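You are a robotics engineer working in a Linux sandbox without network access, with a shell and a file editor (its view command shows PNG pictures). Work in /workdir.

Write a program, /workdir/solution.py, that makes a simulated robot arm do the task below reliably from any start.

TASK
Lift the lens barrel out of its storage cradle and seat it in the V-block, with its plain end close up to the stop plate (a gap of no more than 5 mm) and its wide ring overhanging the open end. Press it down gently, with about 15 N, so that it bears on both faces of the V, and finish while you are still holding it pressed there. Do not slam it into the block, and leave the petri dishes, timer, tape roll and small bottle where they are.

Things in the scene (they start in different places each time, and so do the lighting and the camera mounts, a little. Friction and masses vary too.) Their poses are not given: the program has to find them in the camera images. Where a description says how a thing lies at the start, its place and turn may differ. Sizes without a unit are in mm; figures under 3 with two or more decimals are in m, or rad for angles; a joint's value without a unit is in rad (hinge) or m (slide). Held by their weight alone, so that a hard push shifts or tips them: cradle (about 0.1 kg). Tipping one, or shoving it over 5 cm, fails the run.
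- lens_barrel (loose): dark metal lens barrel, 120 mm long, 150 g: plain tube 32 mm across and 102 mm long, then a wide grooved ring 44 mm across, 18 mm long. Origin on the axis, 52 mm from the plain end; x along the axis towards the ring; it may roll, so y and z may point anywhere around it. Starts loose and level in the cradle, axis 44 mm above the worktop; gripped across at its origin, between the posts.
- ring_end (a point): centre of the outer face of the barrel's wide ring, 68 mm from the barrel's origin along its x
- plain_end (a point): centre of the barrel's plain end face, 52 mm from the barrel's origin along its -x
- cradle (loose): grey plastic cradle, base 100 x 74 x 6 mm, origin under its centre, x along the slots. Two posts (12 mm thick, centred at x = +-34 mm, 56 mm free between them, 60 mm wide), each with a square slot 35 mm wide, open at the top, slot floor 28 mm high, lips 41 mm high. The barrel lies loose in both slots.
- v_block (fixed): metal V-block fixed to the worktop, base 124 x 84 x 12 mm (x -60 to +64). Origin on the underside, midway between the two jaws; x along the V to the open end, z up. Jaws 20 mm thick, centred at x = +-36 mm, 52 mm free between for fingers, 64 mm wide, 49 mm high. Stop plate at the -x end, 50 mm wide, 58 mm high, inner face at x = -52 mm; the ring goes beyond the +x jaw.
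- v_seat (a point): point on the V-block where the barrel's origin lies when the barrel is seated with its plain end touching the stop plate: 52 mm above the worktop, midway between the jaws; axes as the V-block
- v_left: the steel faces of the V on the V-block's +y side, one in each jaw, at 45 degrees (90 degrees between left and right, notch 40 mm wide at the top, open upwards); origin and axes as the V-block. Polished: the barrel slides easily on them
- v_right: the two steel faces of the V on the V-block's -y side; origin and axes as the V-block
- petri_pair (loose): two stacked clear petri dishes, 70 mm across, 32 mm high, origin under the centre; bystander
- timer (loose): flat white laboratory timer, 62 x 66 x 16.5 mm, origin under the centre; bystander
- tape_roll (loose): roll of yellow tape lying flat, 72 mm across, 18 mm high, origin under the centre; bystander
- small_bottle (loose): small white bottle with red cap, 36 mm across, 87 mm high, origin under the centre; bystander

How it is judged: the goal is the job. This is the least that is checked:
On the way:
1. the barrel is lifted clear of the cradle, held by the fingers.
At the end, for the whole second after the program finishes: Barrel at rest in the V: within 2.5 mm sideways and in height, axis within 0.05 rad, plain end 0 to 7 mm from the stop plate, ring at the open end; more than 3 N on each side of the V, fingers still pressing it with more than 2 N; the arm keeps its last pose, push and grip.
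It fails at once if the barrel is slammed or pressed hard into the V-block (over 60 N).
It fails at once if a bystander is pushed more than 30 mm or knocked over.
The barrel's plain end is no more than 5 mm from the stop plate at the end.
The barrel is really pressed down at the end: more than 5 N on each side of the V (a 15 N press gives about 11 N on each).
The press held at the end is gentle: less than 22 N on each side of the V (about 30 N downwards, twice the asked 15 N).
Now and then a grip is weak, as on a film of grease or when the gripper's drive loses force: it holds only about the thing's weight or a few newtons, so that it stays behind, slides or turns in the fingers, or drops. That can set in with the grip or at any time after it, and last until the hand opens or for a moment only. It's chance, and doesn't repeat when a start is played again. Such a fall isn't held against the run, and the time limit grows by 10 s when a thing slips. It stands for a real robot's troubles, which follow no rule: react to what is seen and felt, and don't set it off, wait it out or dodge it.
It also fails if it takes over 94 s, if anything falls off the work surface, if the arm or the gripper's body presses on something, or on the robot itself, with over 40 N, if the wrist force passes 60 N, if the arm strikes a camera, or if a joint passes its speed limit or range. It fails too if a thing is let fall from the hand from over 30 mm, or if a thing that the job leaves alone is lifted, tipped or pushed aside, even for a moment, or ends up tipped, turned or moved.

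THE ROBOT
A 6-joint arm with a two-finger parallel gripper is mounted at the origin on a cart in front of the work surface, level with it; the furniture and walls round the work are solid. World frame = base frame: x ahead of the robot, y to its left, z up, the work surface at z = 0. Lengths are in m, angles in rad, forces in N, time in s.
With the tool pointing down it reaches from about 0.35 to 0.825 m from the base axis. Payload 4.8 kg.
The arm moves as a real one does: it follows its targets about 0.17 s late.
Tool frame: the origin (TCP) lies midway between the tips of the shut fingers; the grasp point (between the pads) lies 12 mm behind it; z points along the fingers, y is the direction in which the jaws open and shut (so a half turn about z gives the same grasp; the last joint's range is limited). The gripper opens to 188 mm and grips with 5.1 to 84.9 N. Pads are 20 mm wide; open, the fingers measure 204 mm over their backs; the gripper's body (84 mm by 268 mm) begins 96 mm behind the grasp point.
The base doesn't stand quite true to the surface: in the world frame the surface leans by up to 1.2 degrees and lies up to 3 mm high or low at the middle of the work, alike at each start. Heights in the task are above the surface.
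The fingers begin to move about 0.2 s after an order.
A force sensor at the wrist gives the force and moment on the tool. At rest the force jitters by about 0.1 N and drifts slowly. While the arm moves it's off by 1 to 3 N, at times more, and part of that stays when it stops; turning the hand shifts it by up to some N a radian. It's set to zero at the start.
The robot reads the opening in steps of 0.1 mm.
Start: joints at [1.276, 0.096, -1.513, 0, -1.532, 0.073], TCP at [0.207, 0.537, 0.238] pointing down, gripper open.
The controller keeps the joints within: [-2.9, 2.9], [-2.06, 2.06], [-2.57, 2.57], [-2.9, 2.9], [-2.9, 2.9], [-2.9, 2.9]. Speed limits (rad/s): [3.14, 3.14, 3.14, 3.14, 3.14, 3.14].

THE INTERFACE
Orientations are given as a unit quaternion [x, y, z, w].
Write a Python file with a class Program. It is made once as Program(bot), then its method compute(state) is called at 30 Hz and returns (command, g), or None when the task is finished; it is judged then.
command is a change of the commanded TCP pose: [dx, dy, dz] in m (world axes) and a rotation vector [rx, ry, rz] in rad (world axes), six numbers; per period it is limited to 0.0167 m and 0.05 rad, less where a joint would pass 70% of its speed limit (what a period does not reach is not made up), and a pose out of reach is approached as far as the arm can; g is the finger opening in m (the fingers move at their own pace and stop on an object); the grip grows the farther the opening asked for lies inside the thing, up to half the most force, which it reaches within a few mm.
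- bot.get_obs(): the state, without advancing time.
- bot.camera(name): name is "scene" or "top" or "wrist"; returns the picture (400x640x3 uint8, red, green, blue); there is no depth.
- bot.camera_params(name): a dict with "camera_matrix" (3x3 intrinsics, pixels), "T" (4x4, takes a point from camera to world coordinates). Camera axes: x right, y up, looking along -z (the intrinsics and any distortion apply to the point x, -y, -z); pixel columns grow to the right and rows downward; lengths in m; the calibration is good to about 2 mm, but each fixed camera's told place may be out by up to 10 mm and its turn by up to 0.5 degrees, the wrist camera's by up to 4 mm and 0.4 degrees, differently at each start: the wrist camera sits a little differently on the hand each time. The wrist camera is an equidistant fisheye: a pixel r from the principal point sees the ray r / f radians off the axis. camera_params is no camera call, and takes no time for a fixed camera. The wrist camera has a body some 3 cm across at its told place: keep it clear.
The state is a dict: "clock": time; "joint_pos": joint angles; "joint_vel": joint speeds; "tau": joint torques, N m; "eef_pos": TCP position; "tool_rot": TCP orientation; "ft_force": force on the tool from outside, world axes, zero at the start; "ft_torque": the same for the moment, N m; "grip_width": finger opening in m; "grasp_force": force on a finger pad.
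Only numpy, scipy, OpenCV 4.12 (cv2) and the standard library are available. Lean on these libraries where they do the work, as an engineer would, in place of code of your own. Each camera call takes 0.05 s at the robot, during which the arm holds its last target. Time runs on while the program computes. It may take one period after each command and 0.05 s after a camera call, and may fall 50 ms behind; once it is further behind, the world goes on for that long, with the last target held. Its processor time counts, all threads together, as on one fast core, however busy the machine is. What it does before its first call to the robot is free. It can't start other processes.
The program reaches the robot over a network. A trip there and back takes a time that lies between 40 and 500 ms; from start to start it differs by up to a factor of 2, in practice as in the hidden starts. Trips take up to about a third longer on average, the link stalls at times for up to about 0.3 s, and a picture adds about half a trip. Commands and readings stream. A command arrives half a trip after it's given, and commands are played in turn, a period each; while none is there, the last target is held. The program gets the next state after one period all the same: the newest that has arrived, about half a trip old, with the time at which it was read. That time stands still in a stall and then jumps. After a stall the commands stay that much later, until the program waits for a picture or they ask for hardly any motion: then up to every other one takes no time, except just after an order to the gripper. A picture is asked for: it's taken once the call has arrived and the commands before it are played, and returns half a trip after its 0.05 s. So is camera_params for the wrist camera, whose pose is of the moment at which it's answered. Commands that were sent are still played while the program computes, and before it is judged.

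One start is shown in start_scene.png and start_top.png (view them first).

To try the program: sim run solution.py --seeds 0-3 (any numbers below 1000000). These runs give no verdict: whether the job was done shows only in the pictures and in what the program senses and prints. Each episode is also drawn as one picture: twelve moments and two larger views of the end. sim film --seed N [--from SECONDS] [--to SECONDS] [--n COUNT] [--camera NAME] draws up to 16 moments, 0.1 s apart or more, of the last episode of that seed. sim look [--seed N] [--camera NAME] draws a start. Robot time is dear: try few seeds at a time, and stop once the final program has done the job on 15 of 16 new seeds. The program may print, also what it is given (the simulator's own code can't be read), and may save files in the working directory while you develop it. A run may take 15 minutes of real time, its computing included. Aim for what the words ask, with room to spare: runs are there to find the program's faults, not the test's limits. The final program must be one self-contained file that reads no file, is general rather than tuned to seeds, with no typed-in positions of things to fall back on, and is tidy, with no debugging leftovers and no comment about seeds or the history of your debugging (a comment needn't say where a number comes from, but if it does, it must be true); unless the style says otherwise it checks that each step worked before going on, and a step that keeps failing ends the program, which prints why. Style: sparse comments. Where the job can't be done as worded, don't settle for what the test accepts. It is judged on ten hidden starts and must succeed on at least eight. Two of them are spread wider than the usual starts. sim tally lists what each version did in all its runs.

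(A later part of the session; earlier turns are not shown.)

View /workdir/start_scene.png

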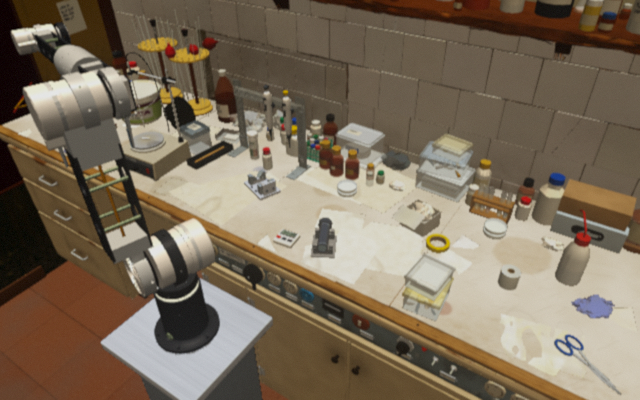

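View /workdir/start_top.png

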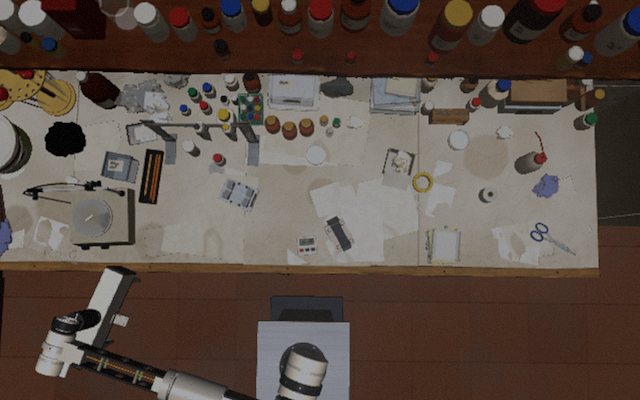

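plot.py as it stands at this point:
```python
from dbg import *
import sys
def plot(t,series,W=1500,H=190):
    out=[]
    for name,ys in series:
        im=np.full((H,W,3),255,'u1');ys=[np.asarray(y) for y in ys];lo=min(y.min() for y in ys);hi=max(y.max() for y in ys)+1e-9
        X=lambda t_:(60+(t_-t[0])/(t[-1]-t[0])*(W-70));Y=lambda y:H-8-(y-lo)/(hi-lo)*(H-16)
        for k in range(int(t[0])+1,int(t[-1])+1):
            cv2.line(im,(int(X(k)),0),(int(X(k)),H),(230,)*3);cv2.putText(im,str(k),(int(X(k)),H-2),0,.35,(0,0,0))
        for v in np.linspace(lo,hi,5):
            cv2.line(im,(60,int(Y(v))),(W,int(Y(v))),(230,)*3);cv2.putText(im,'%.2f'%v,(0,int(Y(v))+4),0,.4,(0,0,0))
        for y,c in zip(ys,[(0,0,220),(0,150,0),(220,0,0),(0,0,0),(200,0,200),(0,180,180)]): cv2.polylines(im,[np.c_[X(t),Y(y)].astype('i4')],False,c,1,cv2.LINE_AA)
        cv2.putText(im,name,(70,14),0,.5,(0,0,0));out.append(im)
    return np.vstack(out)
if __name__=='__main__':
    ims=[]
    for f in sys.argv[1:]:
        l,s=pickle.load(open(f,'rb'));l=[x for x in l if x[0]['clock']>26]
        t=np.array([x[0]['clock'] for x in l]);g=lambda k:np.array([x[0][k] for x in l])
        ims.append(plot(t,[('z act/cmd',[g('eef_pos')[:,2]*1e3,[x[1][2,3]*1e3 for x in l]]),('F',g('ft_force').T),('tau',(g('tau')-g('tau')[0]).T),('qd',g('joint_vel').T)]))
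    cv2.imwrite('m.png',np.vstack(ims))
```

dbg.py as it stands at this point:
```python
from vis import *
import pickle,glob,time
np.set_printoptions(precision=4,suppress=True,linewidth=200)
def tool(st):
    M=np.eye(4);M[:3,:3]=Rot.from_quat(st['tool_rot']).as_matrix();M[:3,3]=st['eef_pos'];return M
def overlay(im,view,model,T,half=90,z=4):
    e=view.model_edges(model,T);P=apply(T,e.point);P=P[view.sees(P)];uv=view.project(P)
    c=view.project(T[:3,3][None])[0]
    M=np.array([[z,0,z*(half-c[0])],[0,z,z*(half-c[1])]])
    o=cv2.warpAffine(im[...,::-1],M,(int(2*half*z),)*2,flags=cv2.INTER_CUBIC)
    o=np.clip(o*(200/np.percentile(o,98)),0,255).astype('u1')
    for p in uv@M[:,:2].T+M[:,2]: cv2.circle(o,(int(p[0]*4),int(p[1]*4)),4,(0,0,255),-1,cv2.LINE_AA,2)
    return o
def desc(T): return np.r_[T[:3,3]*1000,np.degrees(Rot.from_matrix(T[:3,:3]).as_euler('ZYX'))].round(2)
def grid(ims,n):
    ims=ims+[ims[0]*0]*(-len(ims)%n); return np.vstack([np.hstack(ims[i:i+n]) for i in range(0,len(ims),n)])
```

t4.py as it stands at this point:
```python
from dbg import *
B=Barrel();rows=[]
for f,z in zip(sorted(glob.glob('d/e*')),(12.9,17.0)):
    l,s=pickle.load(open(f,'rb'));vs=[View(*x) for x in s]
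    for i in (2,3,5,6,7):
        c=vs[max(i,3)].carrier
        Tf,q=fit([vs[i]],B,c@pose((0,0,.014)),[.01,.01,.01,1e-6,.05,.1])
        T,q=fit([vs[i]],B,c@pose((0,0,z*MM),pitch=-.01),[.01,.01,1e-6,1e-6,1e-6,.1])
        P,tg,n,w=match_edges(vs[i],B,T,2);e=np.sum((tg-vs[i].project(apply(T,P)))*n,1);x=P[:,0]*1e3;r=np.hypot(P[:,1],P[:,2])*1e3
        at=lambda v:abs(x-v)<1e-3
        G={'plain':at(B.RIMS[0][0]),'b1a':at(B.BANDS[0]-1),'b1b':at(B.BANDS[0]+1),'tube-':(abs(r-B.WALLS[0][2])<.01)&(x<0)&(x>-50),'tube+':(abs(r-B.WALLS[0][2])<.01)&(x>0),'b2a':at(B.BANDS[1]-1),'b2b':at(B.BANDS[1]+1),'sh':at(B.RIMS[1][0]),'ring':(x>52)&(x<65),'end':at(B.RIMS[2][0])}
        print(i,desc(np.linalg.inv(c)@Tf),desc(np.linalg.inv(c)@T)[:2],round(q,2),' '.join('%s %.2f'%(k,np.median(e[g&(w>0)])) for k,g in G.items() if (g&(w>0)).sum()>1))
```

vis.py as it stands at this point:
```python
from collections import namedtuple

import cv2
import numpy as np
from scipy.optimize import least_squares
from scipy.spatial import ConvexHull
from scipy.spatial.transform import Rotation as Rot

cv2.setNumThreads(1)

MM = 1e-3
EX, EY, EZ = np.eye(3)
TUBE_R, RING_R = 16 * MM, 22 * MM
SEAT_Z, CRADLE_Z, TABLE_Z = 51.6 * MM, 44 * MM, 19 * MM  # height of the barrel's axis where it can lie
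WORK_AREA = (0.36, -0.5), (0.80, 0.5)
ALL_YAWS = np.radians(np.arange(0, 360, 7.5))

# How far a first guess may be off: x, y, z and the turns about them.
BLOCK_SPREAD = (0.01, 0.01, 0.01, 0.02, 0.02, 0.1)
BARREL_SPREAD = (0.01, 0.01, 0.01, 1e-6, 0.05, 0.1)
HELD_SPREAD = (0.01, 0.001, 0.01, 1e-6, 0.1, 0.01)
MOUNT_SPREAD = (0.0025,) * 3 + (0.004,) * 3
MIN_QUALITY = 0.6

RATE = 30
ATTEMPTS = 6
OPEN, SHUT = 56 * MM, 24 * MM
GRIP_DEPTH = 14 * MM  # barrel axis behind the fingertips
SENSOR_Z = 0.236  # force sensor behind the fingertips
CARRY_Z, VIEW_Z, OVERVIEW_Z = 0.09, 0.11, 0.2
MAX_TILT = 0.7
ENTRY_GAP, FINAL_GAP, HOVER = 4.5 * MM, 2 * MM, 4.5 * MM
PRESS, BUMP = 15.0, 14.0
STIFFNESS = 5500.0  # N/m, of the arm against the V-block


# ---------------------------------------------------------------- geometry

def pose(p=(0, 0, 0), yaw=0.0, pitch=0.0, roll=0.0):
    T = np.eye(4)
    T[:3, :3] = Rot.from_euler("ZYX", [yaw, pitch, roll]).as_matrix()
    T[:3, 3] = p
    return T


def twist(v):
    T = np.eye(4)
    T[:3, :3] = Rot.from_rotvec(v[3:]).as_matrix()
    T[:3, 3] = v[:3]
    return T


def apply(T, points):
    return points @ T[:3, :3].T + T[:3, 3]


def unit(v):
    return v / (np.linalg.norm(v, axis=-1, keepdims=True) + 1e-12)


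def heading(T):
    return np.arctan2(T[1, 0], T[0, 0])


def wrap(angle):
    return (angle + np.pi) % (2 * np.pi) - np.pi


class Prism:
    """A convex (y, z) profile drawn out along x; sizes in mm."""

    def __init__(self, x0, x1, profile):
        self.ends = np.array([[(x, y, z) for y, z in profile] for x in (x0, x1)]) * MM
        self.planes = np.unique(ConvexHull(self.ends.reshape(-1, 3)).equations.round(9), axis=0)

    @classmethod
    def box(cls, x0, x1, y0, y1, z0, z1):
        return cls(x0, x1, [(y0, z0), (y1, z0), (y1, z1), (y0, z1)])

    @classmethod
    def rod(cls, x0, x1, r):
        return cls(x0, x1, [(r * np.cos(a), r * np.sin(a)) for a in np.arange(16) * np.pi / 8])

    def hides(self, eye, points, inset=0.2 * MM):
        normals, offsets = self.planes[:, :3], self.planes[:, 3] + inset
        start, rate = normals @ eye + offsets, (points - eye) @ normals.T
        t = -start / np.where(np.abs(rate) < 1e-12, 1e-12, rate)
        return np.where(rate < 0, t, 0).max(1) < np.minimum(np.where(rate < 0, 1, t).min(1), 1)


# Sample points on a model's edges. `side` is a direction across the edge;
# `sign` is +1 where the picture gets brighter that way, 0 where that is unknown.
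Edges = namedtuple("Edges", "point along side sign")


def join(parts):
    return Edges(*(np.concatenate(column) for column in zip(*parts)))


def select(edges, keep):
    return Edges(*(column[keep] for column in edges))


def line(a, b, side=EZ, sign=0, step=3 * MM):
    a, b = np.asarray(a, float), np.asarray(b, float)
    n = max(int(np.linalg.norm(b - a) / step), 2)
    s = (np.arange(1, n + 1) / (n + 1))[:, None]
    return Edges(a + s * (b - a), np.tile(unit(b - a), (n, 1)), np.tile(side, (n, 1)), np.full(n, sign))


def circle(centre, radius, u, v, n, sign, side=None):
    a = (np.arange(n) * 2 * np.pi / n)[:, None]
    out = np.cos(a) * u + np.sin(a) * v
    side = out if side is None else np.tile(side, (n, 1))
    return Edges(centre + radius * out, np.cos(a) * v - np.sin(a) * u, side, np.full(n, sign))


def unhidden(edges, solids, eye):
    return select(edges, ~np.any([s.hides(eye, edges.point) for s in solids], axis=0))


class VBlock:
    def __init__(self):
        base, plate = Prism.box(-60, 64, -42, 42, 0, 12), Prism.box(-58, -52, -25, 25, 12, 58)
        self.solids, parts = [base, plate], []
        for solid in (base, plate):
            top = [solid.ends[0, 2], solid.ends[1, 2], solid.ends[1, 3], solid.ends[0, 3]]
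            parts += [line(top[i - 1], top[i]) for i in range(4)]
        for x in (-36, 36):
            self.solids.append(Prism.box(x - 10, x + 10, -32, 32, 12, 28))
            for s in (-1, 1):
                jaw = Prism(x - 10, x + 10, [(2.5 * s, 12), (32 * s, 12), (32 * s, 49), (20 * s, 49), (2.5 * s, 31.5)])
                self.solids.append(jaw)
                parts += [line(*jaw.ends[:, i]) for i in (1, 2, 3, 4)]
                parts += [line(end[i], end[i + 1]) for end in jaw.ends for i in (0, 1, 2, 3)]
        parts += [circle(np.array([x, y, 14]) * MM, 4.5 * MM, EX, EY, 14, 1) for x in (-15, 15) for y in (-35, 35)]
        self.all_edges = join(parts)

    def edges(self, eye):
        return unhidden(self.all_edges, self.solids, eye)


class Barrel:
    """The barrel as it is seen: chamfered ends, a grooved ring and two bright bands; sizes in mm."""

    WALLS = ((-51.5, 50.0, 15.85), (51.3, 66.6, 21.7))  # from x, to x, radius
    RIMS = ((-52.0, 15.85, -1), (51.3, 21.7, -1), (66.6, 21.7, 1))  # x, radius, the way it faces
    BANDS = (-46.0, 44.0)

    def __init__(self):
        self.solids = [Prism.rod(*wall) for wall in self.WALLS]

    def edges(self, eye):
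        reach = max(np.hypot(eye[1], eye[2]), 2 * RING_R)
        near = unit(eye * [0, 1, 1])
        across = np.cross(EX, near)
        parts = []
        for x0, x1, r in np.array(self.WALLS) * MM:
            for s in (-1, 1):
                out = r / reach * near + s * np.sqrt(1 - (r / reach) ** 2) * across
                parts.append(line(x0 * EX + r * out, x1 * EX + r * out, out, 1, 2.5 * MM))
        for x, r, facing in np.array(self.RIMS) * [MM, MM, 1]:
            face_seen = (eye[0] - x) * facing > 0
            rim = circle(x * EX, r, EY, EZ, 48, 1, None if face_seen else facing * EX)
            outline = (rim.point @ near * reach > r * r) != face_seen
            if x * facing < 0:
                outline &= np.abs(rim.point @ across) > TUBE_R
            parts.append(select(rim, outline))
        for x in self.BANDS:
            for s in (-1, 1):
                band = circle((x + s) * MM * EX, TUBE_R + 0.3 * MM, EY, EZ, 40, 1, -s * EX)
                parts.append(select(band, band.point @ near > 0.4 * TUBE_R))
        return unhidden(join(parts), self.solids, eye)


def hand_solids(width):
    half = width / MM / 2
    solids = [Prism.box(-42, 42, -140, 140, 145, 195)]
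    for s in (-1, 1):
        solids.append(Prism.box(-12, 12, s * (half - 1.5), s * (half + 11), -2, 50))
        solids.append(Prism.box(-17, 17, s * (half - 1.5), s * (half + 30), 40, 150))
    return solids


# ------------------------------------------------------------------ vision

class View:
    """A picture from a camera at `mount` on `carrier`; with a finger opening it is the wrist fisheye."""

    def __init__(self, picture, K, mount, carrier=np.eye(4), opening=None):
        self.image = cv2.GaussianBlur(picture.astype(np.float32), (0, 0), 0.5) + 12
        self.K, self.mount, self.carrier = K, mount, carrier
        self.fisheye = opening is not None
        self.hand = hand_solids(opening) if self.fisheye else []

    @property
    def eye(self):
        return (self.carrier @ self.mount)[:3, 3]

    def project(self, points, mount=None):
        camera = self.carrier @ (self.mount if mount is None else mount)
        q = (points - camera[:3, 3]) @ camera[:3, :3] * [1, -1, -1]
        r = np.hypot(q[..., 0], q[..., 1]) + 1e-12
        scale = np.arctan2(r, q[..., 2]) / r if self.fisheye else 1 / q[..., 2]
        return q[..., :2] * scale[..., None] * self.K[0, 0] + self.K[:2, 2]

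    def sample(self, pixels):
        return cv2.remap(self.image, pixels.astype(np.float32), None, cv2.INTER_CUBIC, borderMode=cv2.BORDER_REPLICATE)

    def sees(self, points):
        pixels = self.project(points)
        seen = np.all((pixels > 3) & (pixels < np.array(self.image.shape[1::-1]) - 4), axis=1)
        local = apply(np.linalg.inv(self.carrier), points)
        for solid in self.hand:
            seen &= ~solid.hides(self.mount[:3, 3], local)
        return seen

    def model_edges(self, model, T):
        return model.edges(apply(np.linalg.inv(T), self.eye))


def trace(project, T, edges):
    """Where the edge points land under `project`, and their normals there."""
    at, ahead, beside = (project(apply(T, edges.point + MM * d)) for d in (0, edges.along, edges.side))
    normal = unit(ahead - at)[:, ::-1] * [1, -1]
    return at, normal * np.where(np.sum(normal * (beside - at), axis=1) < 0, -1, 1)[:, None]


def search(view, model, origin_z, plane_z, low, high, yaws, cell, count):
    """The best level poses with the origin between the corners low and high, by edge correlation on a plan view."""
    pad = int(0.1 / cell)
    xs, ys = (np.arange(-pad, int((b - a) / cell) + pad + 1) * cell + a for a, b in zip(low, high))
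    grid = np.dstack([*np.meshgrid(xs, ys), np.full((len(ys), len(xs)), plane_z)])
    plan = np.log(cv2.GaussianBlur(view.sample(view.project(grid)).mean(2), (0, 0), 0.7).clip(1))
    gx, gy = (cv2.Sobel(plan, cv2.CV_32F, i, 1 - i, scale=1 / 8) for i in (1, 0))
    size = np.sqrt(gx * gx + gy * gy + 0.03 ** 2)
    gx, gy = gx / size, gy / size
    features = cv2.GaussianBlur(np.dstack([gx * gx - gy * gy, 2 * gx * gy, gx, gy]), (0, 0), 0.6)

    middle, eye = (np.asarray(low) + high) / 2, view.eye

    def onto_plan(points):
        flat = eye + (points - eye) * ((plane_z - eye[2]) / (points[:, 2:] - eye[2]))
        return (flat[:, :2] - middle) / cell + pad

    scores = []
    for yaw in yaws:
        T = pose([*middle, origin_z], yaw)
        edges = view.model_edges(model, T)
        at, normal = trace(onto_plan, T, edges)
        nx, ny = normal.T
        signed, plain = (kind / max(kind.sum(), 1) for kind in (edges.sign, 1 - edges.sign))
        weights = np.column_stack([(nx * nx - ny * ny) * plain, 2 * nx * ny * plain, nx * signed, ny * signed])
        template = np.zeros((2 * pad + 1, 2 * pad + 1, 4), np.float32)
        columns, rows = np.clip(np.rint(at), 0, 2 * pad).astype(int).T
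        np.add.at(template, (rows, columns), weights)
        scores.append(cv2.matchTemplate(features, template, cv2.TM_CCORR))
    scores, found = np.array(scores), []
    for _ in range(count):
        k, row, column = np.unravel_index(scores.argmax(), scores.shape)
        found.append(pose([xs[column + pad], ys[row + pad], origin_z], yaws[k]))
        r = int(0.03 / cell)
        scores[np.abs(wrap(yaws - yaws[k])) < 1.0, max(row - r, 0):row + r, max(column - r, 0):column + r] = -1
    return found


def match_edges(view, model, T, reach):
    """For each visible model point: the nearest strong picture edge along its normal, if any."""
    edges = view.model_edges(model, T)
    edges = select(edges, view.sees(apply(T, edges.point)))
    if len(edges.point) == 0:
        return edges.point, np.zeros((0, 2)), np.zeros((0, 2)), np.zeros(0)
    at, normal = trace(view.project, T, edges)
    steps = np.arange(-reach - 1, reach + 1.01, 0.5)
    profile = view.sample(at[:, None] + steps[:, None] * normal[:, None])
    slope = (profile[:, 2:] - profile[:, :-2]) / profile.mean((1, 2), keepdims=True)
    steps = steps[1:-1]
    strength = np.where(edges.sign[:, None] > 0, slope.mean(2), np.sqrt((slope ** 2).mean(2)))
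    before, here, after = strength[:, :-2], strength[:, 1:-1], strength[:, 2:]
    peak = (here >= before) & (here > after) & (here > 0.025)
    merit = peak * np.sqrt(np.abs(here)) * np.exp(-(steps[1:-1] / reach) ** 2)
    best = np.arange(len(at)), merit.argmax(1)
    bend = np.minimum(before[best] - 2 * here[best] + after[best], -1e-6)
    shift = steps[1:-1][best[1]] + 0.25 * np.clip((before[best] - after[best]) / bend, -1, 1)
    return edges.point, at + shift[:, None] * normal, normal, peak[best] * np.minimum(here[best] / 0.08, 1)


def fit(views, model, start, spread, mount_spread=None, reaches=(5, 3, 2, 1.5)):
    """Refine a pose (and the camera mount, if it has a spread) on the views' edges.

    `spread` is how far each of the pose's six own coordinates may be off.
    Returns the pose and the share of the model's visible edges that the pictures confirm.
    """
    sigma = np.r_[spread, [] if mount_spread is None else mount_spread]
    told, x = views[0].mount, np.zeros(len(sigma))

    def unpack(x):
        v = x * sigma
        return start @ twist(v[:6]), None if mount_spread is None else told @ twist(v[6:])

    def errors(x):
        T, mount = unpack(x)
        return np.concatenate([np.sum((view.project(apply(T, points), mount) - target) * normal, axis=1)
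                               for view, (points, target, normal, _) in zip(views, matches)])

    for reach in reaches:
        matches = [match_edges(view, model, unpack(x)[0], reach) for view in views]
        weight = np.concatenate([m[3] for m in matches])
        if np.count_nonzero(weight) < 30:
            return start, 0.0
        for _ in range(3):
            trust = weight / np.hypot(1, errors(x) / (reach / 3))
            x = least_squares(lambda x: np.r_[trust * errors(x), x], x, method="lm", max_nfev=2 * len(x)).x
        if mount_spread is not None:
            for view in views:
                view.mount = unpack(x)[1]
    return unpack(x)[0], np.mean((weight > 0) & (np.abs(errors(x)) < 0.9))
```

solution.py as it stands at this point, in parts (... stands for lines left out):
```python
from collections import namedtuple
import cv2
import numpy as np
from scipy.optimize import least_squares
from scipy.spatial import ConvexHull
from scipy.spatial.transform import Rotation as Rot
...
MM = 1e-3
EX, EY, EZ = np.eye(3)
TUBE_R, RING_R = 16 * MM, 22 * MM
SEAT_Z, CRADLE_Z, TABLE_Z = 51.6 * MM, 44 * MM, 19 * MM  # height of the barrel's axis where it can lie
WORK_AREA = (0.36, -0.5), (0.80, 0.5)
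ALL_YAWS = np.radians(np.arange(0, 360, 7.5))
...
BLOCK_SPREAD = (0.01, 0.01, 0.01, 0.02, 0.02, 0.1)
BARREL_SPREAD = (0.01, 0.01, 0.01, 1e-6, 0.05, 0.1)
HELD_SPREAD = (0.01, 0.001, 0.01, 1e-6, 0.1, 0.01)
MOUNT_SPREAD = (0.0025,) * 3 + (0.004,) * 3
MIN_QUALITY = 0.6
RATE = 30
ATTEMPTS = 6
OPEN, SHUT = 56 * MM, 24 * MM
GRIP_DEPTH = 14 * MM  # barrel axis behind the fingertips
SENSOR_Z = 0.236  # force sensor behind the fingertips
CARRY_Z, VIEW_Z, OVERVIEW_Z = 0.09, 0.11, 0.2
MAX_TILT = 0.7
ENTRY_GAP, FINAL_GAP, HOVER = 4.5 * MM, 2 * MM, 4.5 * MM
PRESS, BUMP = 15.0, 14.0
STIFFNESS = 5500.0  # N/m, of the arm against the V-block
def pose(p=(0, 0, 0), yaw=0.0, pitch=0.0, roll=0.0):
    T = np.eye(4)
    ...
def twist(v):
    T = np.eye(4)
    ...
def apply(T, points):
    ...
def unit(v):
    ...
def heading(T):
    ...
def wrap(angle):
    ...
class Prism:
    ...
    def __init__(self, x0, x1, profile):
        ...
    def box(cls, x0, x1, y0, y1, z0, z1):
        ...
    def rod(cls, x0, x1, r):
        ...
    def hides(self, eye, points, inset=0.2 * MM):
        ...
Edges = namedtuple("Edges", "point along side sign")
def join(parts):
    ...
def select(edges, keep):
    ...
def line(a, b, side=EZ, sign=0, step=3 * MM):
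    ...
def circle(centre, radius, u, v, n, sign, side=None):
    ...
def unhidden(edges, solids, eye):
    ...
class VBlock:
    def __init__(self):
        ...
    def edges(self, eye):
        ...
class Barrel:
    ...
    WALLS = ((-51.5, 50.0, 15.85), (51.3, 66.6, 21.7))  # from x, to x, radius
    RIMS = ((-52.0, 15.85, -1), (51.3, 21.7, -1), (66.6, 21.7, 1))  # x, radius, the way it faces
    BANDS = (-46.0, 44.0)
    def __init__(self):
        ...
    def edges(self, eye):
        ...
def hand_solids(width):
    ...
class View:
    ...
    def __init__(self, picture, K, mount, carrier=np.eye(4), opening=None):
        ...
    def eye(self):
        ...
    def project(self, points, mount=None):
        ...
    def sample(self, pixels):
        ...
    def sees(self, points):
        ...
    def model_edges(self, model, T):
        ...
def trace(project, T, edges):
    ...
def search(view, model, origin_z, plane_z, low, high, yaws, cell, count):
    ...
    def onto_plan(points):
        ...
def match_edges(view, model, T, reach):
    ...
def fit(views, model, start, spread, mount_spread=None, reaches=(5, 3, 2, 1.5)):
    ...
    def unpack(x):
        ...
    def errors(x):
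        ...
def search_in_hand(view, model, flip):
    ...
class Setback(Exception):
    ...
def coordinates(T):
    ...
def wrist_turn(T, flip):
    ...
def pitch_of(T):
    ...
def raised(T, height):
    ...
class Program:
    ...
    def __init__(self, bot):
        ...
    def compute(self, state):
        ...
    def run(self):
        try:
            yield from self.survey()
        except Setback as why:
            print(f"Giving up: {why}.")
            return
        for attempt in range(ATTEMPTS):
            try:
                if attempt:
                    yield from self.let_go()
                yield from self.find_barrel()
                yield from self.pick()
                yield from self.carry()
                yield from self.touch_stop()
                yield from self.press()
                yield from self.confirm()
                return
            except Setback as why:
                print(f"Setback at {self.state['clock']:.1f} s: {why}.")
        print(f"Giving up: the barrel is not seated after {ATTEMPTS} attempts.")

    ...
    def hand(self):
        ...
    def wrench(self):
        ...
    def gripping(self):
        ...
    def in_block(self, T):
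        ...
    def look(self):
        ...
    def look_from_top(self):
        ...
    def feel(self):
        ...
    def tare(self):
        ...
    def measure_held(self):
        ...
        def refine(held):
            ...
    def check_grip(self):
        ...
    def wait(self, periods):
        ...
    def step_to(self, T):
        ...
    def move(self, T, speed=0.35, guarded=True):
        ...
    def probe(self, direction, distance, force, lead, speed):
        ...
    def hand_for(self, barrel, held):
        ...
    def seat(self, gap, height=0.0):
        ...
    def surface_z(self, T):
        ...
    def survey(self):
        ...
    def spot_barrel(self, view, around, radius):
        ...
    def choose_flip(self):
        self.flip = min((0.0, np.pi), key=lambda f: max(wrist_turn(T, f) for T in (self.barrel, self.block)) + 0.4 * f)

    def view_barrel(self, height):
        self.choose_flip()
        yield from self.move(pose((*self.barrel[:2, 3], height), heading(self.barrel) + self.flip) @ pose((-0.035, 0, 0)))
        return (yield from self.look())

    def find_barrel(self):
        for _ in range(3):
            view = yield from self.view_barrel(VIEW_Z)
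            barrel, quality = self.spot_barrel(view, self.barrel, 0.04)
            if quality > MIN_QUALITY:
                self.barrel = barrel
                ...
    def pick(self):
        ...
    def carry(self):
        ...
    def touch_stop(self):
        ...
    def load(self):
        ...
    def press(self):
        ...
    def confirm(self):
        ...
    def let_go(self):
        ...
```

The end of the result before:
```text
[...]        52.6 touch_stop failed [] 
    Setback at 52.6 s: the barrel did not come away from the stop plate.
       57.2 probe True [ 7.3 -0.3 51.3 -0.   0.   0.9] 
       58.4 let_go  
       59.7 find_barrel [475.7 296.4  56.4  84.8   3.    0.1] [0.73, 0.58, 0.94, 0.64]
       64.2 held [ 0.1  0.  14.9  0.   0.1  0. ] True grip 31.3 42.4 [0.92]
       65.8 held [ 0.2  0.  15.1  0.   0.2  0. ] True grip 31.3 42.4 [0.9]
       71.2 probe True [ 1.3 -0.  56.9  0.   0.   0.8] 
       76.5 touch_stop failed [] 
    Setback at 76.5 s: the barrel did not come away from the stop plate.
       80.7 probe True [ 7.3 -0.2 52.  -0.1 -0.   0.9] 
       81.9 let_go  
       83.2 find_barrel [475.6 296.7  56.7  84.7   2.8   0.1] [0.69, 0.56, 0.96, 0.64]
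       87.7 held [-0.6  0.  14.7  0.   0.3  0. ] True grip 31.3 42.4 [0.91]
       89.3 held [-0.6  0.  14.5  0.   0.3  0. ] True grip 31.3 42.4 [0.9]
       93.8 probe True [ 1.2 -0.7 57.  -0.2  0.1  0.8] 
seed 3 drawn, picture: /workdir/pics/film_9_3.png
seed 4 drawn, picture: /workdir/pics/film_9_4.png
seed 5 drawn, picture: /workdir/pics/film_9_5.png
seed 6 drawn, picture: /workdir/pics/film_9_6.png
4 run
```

```bash
cd /workdir; cat > pl.py <<'E'
from plot import *
ims=[]
for a in sys.argv[1:]:
    f,t0,t1=a.split(':');l,s,B=pickle.load(open(f'd/{f}.pkl','rb'));l=[x for x in l if float(t0)<x[0]['clock']<float(t1)];I=np.linalg.inv(B)
    t=np.array([x[0]['clock'] for x in l]);g=lambda k:np.array([x[0][k] for x in l])
    A=apply(I,g('eef_pos'))*1e3;C=apply(I,np.array([x[1][:3,3] for x in l]))*1e3
    ims.append(plot(t,[(f+' x,y act/cmd',[A[:,0],C[:,0],A[:,1],C[:,1]]),('z',[A[:,2],C[:,2]]),('F',(g('ft_force')@B[:3,:3]).T),('width, grasp',[g('grip_width')*1e3,g('grasp_force')])],H=125))
cv2.imwrite('m.png',np.vstack(ims))
E
ls d; python3 pl.py r60_9:20.3:33 r63_20:23.5:39 r47_29:20.8:29
```

View /workdir/m.png

```text
e415.pkl
e507.pkl
p1799218043473.pkl
p1799218043812.pkl
q0.pkl
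r43_20.pkl
r47_29.pkl
r60_9.pkl
r63_20.pkl
```

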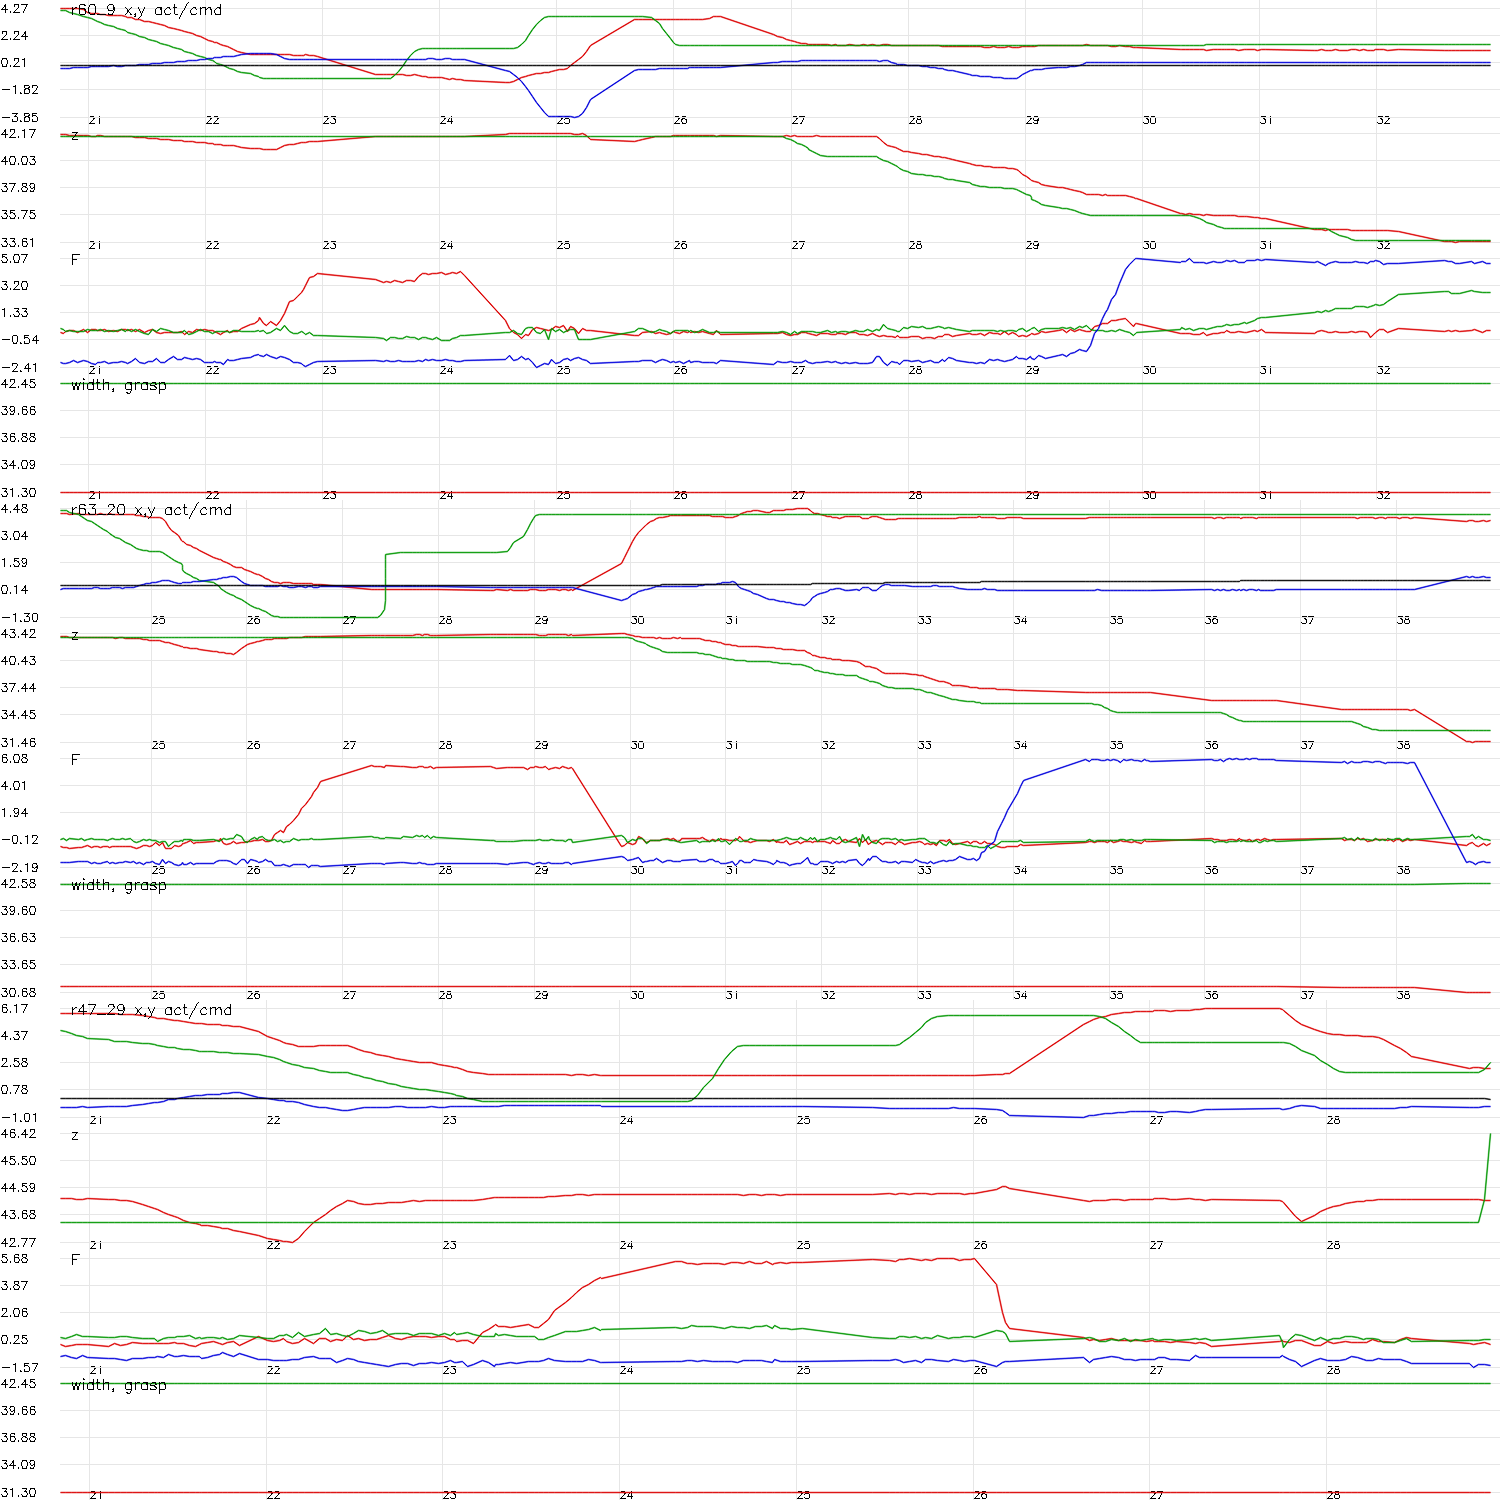

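```bash
cd /workdir; python3 - <<'E'
s=open('vis.py').read()
s=s.replace("((-51.5, 50.0, 15.85), (51.3, 66.6, 21.7))","((-50.5, 50.0, 15.85), (51.8, 67.5, 21.7))").replace("((-52.0, 15.85, -1), (51.3, 21.7, -1), (66.6, 21.7, 1))","((-51.0, 15.85, -1), (51.8, 21.7, -1), (67.5, 21.7, 1))").replace("(-46.0, 44.0)","(-45.0, 45.0)")
open('vis.py','w').write(s)
E
cat > t5.py <<'E'
from dbg import *
B=Barrel();ims=[]
for f in sorted(glob.glob('d/r*')):
    l,s,V=pickle.load(open(f,'rb'));I=np.linalg.inv(V)
    for x in [x for x in s if x[5]=='find_barrel'][1:3]:
        v=View(*x[:5])
        T0=search(v,B,V[2,3]+SEAT_Z,V[2,3]+SEAT_Z,V[:2,3]-.02,V[:2,3]+.02,np.array([heading(V)]),.002,1)[0]
        Tf,q=fit([v],B,T0,[.01,.01,.01,1e-6,.05,.1])
        T,q=fit([v],B,V@pose(((I@Tf)[0,3],0,SEAT_Z-.0003)),[.01,.01,1e-6,1e-6,1e-6,.1])
        P,tg,n,w=match_edges(v,B,T,2);e=np.sum((tg-v.project(apply(T,P)))*n,1);X=P[:,0]*1e3;r=np.hypot(P[:,1],P[:,2])*1e3
        at=lambda v:abs(X-v)<1e-3
        G={'plain':at(B.RIMS[0][0]),'b1a':at(B.BANDS[0]-1),'b1b':at(B.BANDS[0]+1),'tube-':(abs(r-B.WALLS[0][2])<.01)&(X<0)&(X>-50),'tube+':(abs(r-B.WALLS[0][2])<.01)&(X>0),'b2a':at(B.BANDS[1]-1),'b2b':at(B.BANDS[1]+1),'sh':at(B.RIMS[1][0]),'ring':(X>53)&(X<65),'end':at(B.RIMS[2][0])}
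        print(desc(I@Tf),desc(I@T)[:2],round(q,2),' '.join('%s %.2f'%(k,np.median(e[g&(w>0)])) for k,g in G.items() if (g&(w>0)).sum()>1))
    ims.append(overlay(x[0],v,B,T,85,5)[:,220:630])
cv2.imwrite('m.png',grid(ims,4))
E
python3 t5.py
```

View /workdir/m.png

```text
[ 4.41 -0.57 50.22 -0.11  3.04  2.13] [ 4.83 -0.6 ] 0.89 plain 0.80 b1a -0.08 b1b -0.14 tube- -0.06 tube+ -0.18 b2a 0.02 b2b -0.17 sh 1.45 ring -0.49 end 0.10
[ 5.59 -0.32 51.08 -0.02  3.44  0.89] [ 6.   -0.32] 0.83 plain 1.14 b1a -0.56 b1b -0.01 tube- -0.01 tube+ -0.05 b2a -0.02 b2b -0.54 sh 1.59 ring -0.35 end 0.38
[ 6.59 -1.71 51.01 -0.03  3.09  0.89] [ 7.01 -1.7 ] 0.85 plain 1.02 b1a -0.58 b1b -0.00 tube- -0.13 tube+ -0.10 b2a 0.06 b2b -0.28 sh 1.43 ring -0.33 end 0.32
[ 2.38  0.1  51.34 -0.07  2.54 -0.11] [2.6  0.08] 0.85 plain 1.05 b1a -0.24 b1b -0.16 tube- -0.05 tube+ -0.08 b2a -0.04 b2b -0.30 sh 1.30 ring -0.21 end 0.43
[ 5.38 -0.01 51.03 -0.08  2.53 -0.11] [5.7 0. ] 0.88 plain 0.90 b1a -0.46 b1b -0.05 tube- -0.02 tube+ -0.15 b2a 0.02 b2b -0.15 sh 1.27 ring -0.18 end 0.38
[ 2.29 -0.72 50.62  0.    2.6   1.56] [ 2.63 -0.71] 0.85 plain 0.98 b1a -0.16 b1b -0.35 tube- -0.20 tube+ -0.13 b2a -0.02 b2b -0.26 sh 1.37 ring -0.26 end 0.08
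[ 5.16 -0.07 50.61  0.06  2.7   1.56] [ 5.45 -0.08] 0.88 plain 0.83 b1a -0.22 b1b -0.20 tube- -0.19 tube+ -0.10 b2a -0.20 b2b -0.42 sh 1.29 ring -0.42 end 0.12
```

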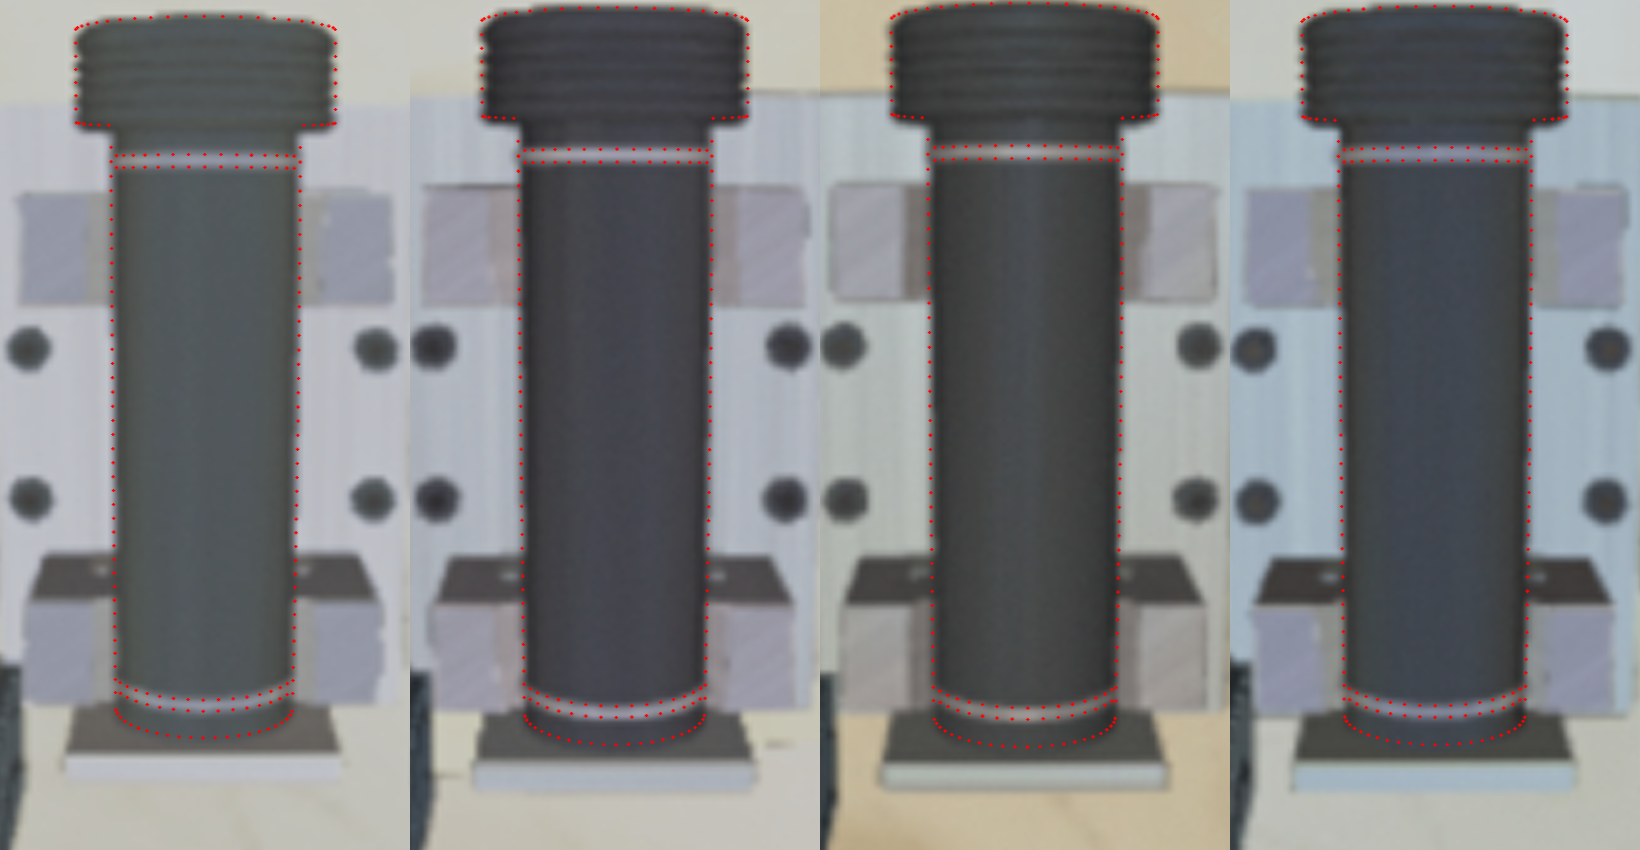

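```bash
cd /workdir; python3 - <<'E'
s=open('vis.py').read()
s=s.replace("((-50.5, 50.0, 15.85), (51.8, 67.5, 21.7))","((-51.5, 50.0, 15.8), (51.0, 67.5, 21.6))").replace("((-51.0, 15.85, -1), (51.8, 21.7, -1), (67.5, 21.7, 1))","((-51.9, 15.8, -1), (50.3, 20.8, -1), (67.6, 21.6, 1))").replace("(-45.0, 45.0)","(-45.1, 45.1)")
open('vis.py','w').write(s)
E
python3 t5.py; python3 t4.py
```

```text
[ 4.82 -0.58 50.89 -0.14  0.4   2.13] [ 4.88 -0.58] 0.94 plain 0.03 b1a -0.05 b1b -0.24 tube- -0.00 tube+ -0.12 b2a -0.17 b2b -0.07 sh -0.04 ring -0.33 end -0.09
[ 5.99 -0.31 51.72  0.    0.85  0.89] [ 6.01 -0.31] 0.94 plain 0.42 b1a -0.45 b1b -0.11 tube- 0.06 tube+ 0.01 b2a -0.14 b2b -0.41 sh -0.01 ring -0.24 end 0.30
[ 6.99 -1.7  51.7   0.02  0.58  0.89] [ 7.02 -1.7 ] 0.93 plain 0.51 b1a -0.46 b1b -0.10 tube- -0.06 tube+ -0.04 b2a -0.06 b2b -0.13 sh -0.17 ring -0.10 end 0.19
[ 2.67  0.1  51.6  -0.01  0.27 -0.11] [2.66 0.08] 0.96 plain 0.23 b1a -0.21 b1b -0.25 tube- 0.04 tube+ -0.03 b2a -0.23 b2b -0.10 sh -0.23 ring -0.11 end 0.23
[ 5.72  0.01 51.48 -0.02  0.24 -0.11] [5.72 0.01] 0.95 plain 0.18 b1a -0.38 b1b -0.15 tube- 0.03 tube+ -0.09 b2a -0.09 b2b -0.02 sh -0.31 ring -0.03 end 0.22
[ 2.63 -0.72 51.06  0.01  0.23  1.56] [ 2.67 -0.71] 0.94 plain 0.18 b1a -0.10 b1b -0.41 tube- -0.14 tube+ -0.08 b2a -0.19 b2b -0.12 sh -0.12 ring -0.13 end -0.06
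[ 5.44 -0.08 51.01  0.07  0.63  1.56] [ 5.49 -0.08] 0.92 plain 0.25 b1a -0.19 b1b -0.24 tube- -0.11 tube+ -0.04 b2a -0.41 b2b -0.24 sh -0.00 ring -0.34 end 0.02
2 [-1.15 -0.15 13.27  0.2  -0.75 -0.  ] [-1.2  -0.18] 0.94 plain -0.01 b1a -0.22 b1b -0.03 tube- 0.15 tube+ 0.18 b2a -0.17 b2b 0.06 sh -0.14 ring -0.40 end 0.28
3 [-1.12 -0.43 13.23  0.29 -1.18 -0.  ] [-1.34 -0.44] 0.88 tube- 0.08 tube+ 0.12 b2a -0.19 b2b 0.12 sh 0.09 ring 0.16 end 0.36
5 [-1.1  -0.59 13.31  0.3  -1.11 -0.  ] [-1.31 -0.6 ] 0.97 tube- -0.24 tube+ 0.28 b2a -0.16 b2b 0.08 sh -0.01 ring 0.22 end 0.34
6 [-1.1  -0.58 13.78  0.29 -0.81 -0.  ] [-1.3 -0.6] 0.96 tube- 0.02 tube+ 0.23 b2a -0.17 b2b 0.08 sh -0.03 ring 0.29 end 0.22
7 [-1.06 -0.62 13.38  0.1  -0.1  -0.  ] [-1.04 -0.64] 0.93 tube- 0.24 tube+ 0.05 b2a 0.14 b2b -0.19 sh -0.32 ring -0.03 end -0.24
2 [ 0.42  0.2  16.88  0.1  -1.16 -0.  ] [0.36 0.19] 0.97 plain -0.33 b1a -0.12 b1b -0.27 tube- -0.07 tube+ -0.01 b2a -0.30 b2b 0.21 sh 0.02 ring -0.15 end 0.09
3 [ 0.28  0.38 16.63  0.18 -1.22 -0.  ] [0.22 0.39] 0.9 tube- 0.02 tube+ 0.00 b2a -0.34 b2b 0.13 sh -0.25 ring -0.12 end 0.33
5 [ 0.27  0.07 16.32  0.1  -1.28 -0.  ] [0.23 0.13] 0.95 tube- -0.28 tube+ 0.13 b2a -0.34 b2b 0.03 sh -0.18 ring 0.02 end 0.29
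6 [ 0.24  0.03 16.39  0.13 -1.06 -0.  ] [0.24 0.07] 0.95 tube- -0.13 tube+ 0.03 b2a -0.27 b2b 0.01 sh -0.10 ring -0.02 end 0.11
7 [ 0.25 -0.   16.65  0.01 -0.92 -0.  ] [0.24 0.03] 0.96 tube- -0.09 tube+ 0.11 b2a -0.35 b2b 0.02 sh -0.28 ring -0.04 end 0.11
```

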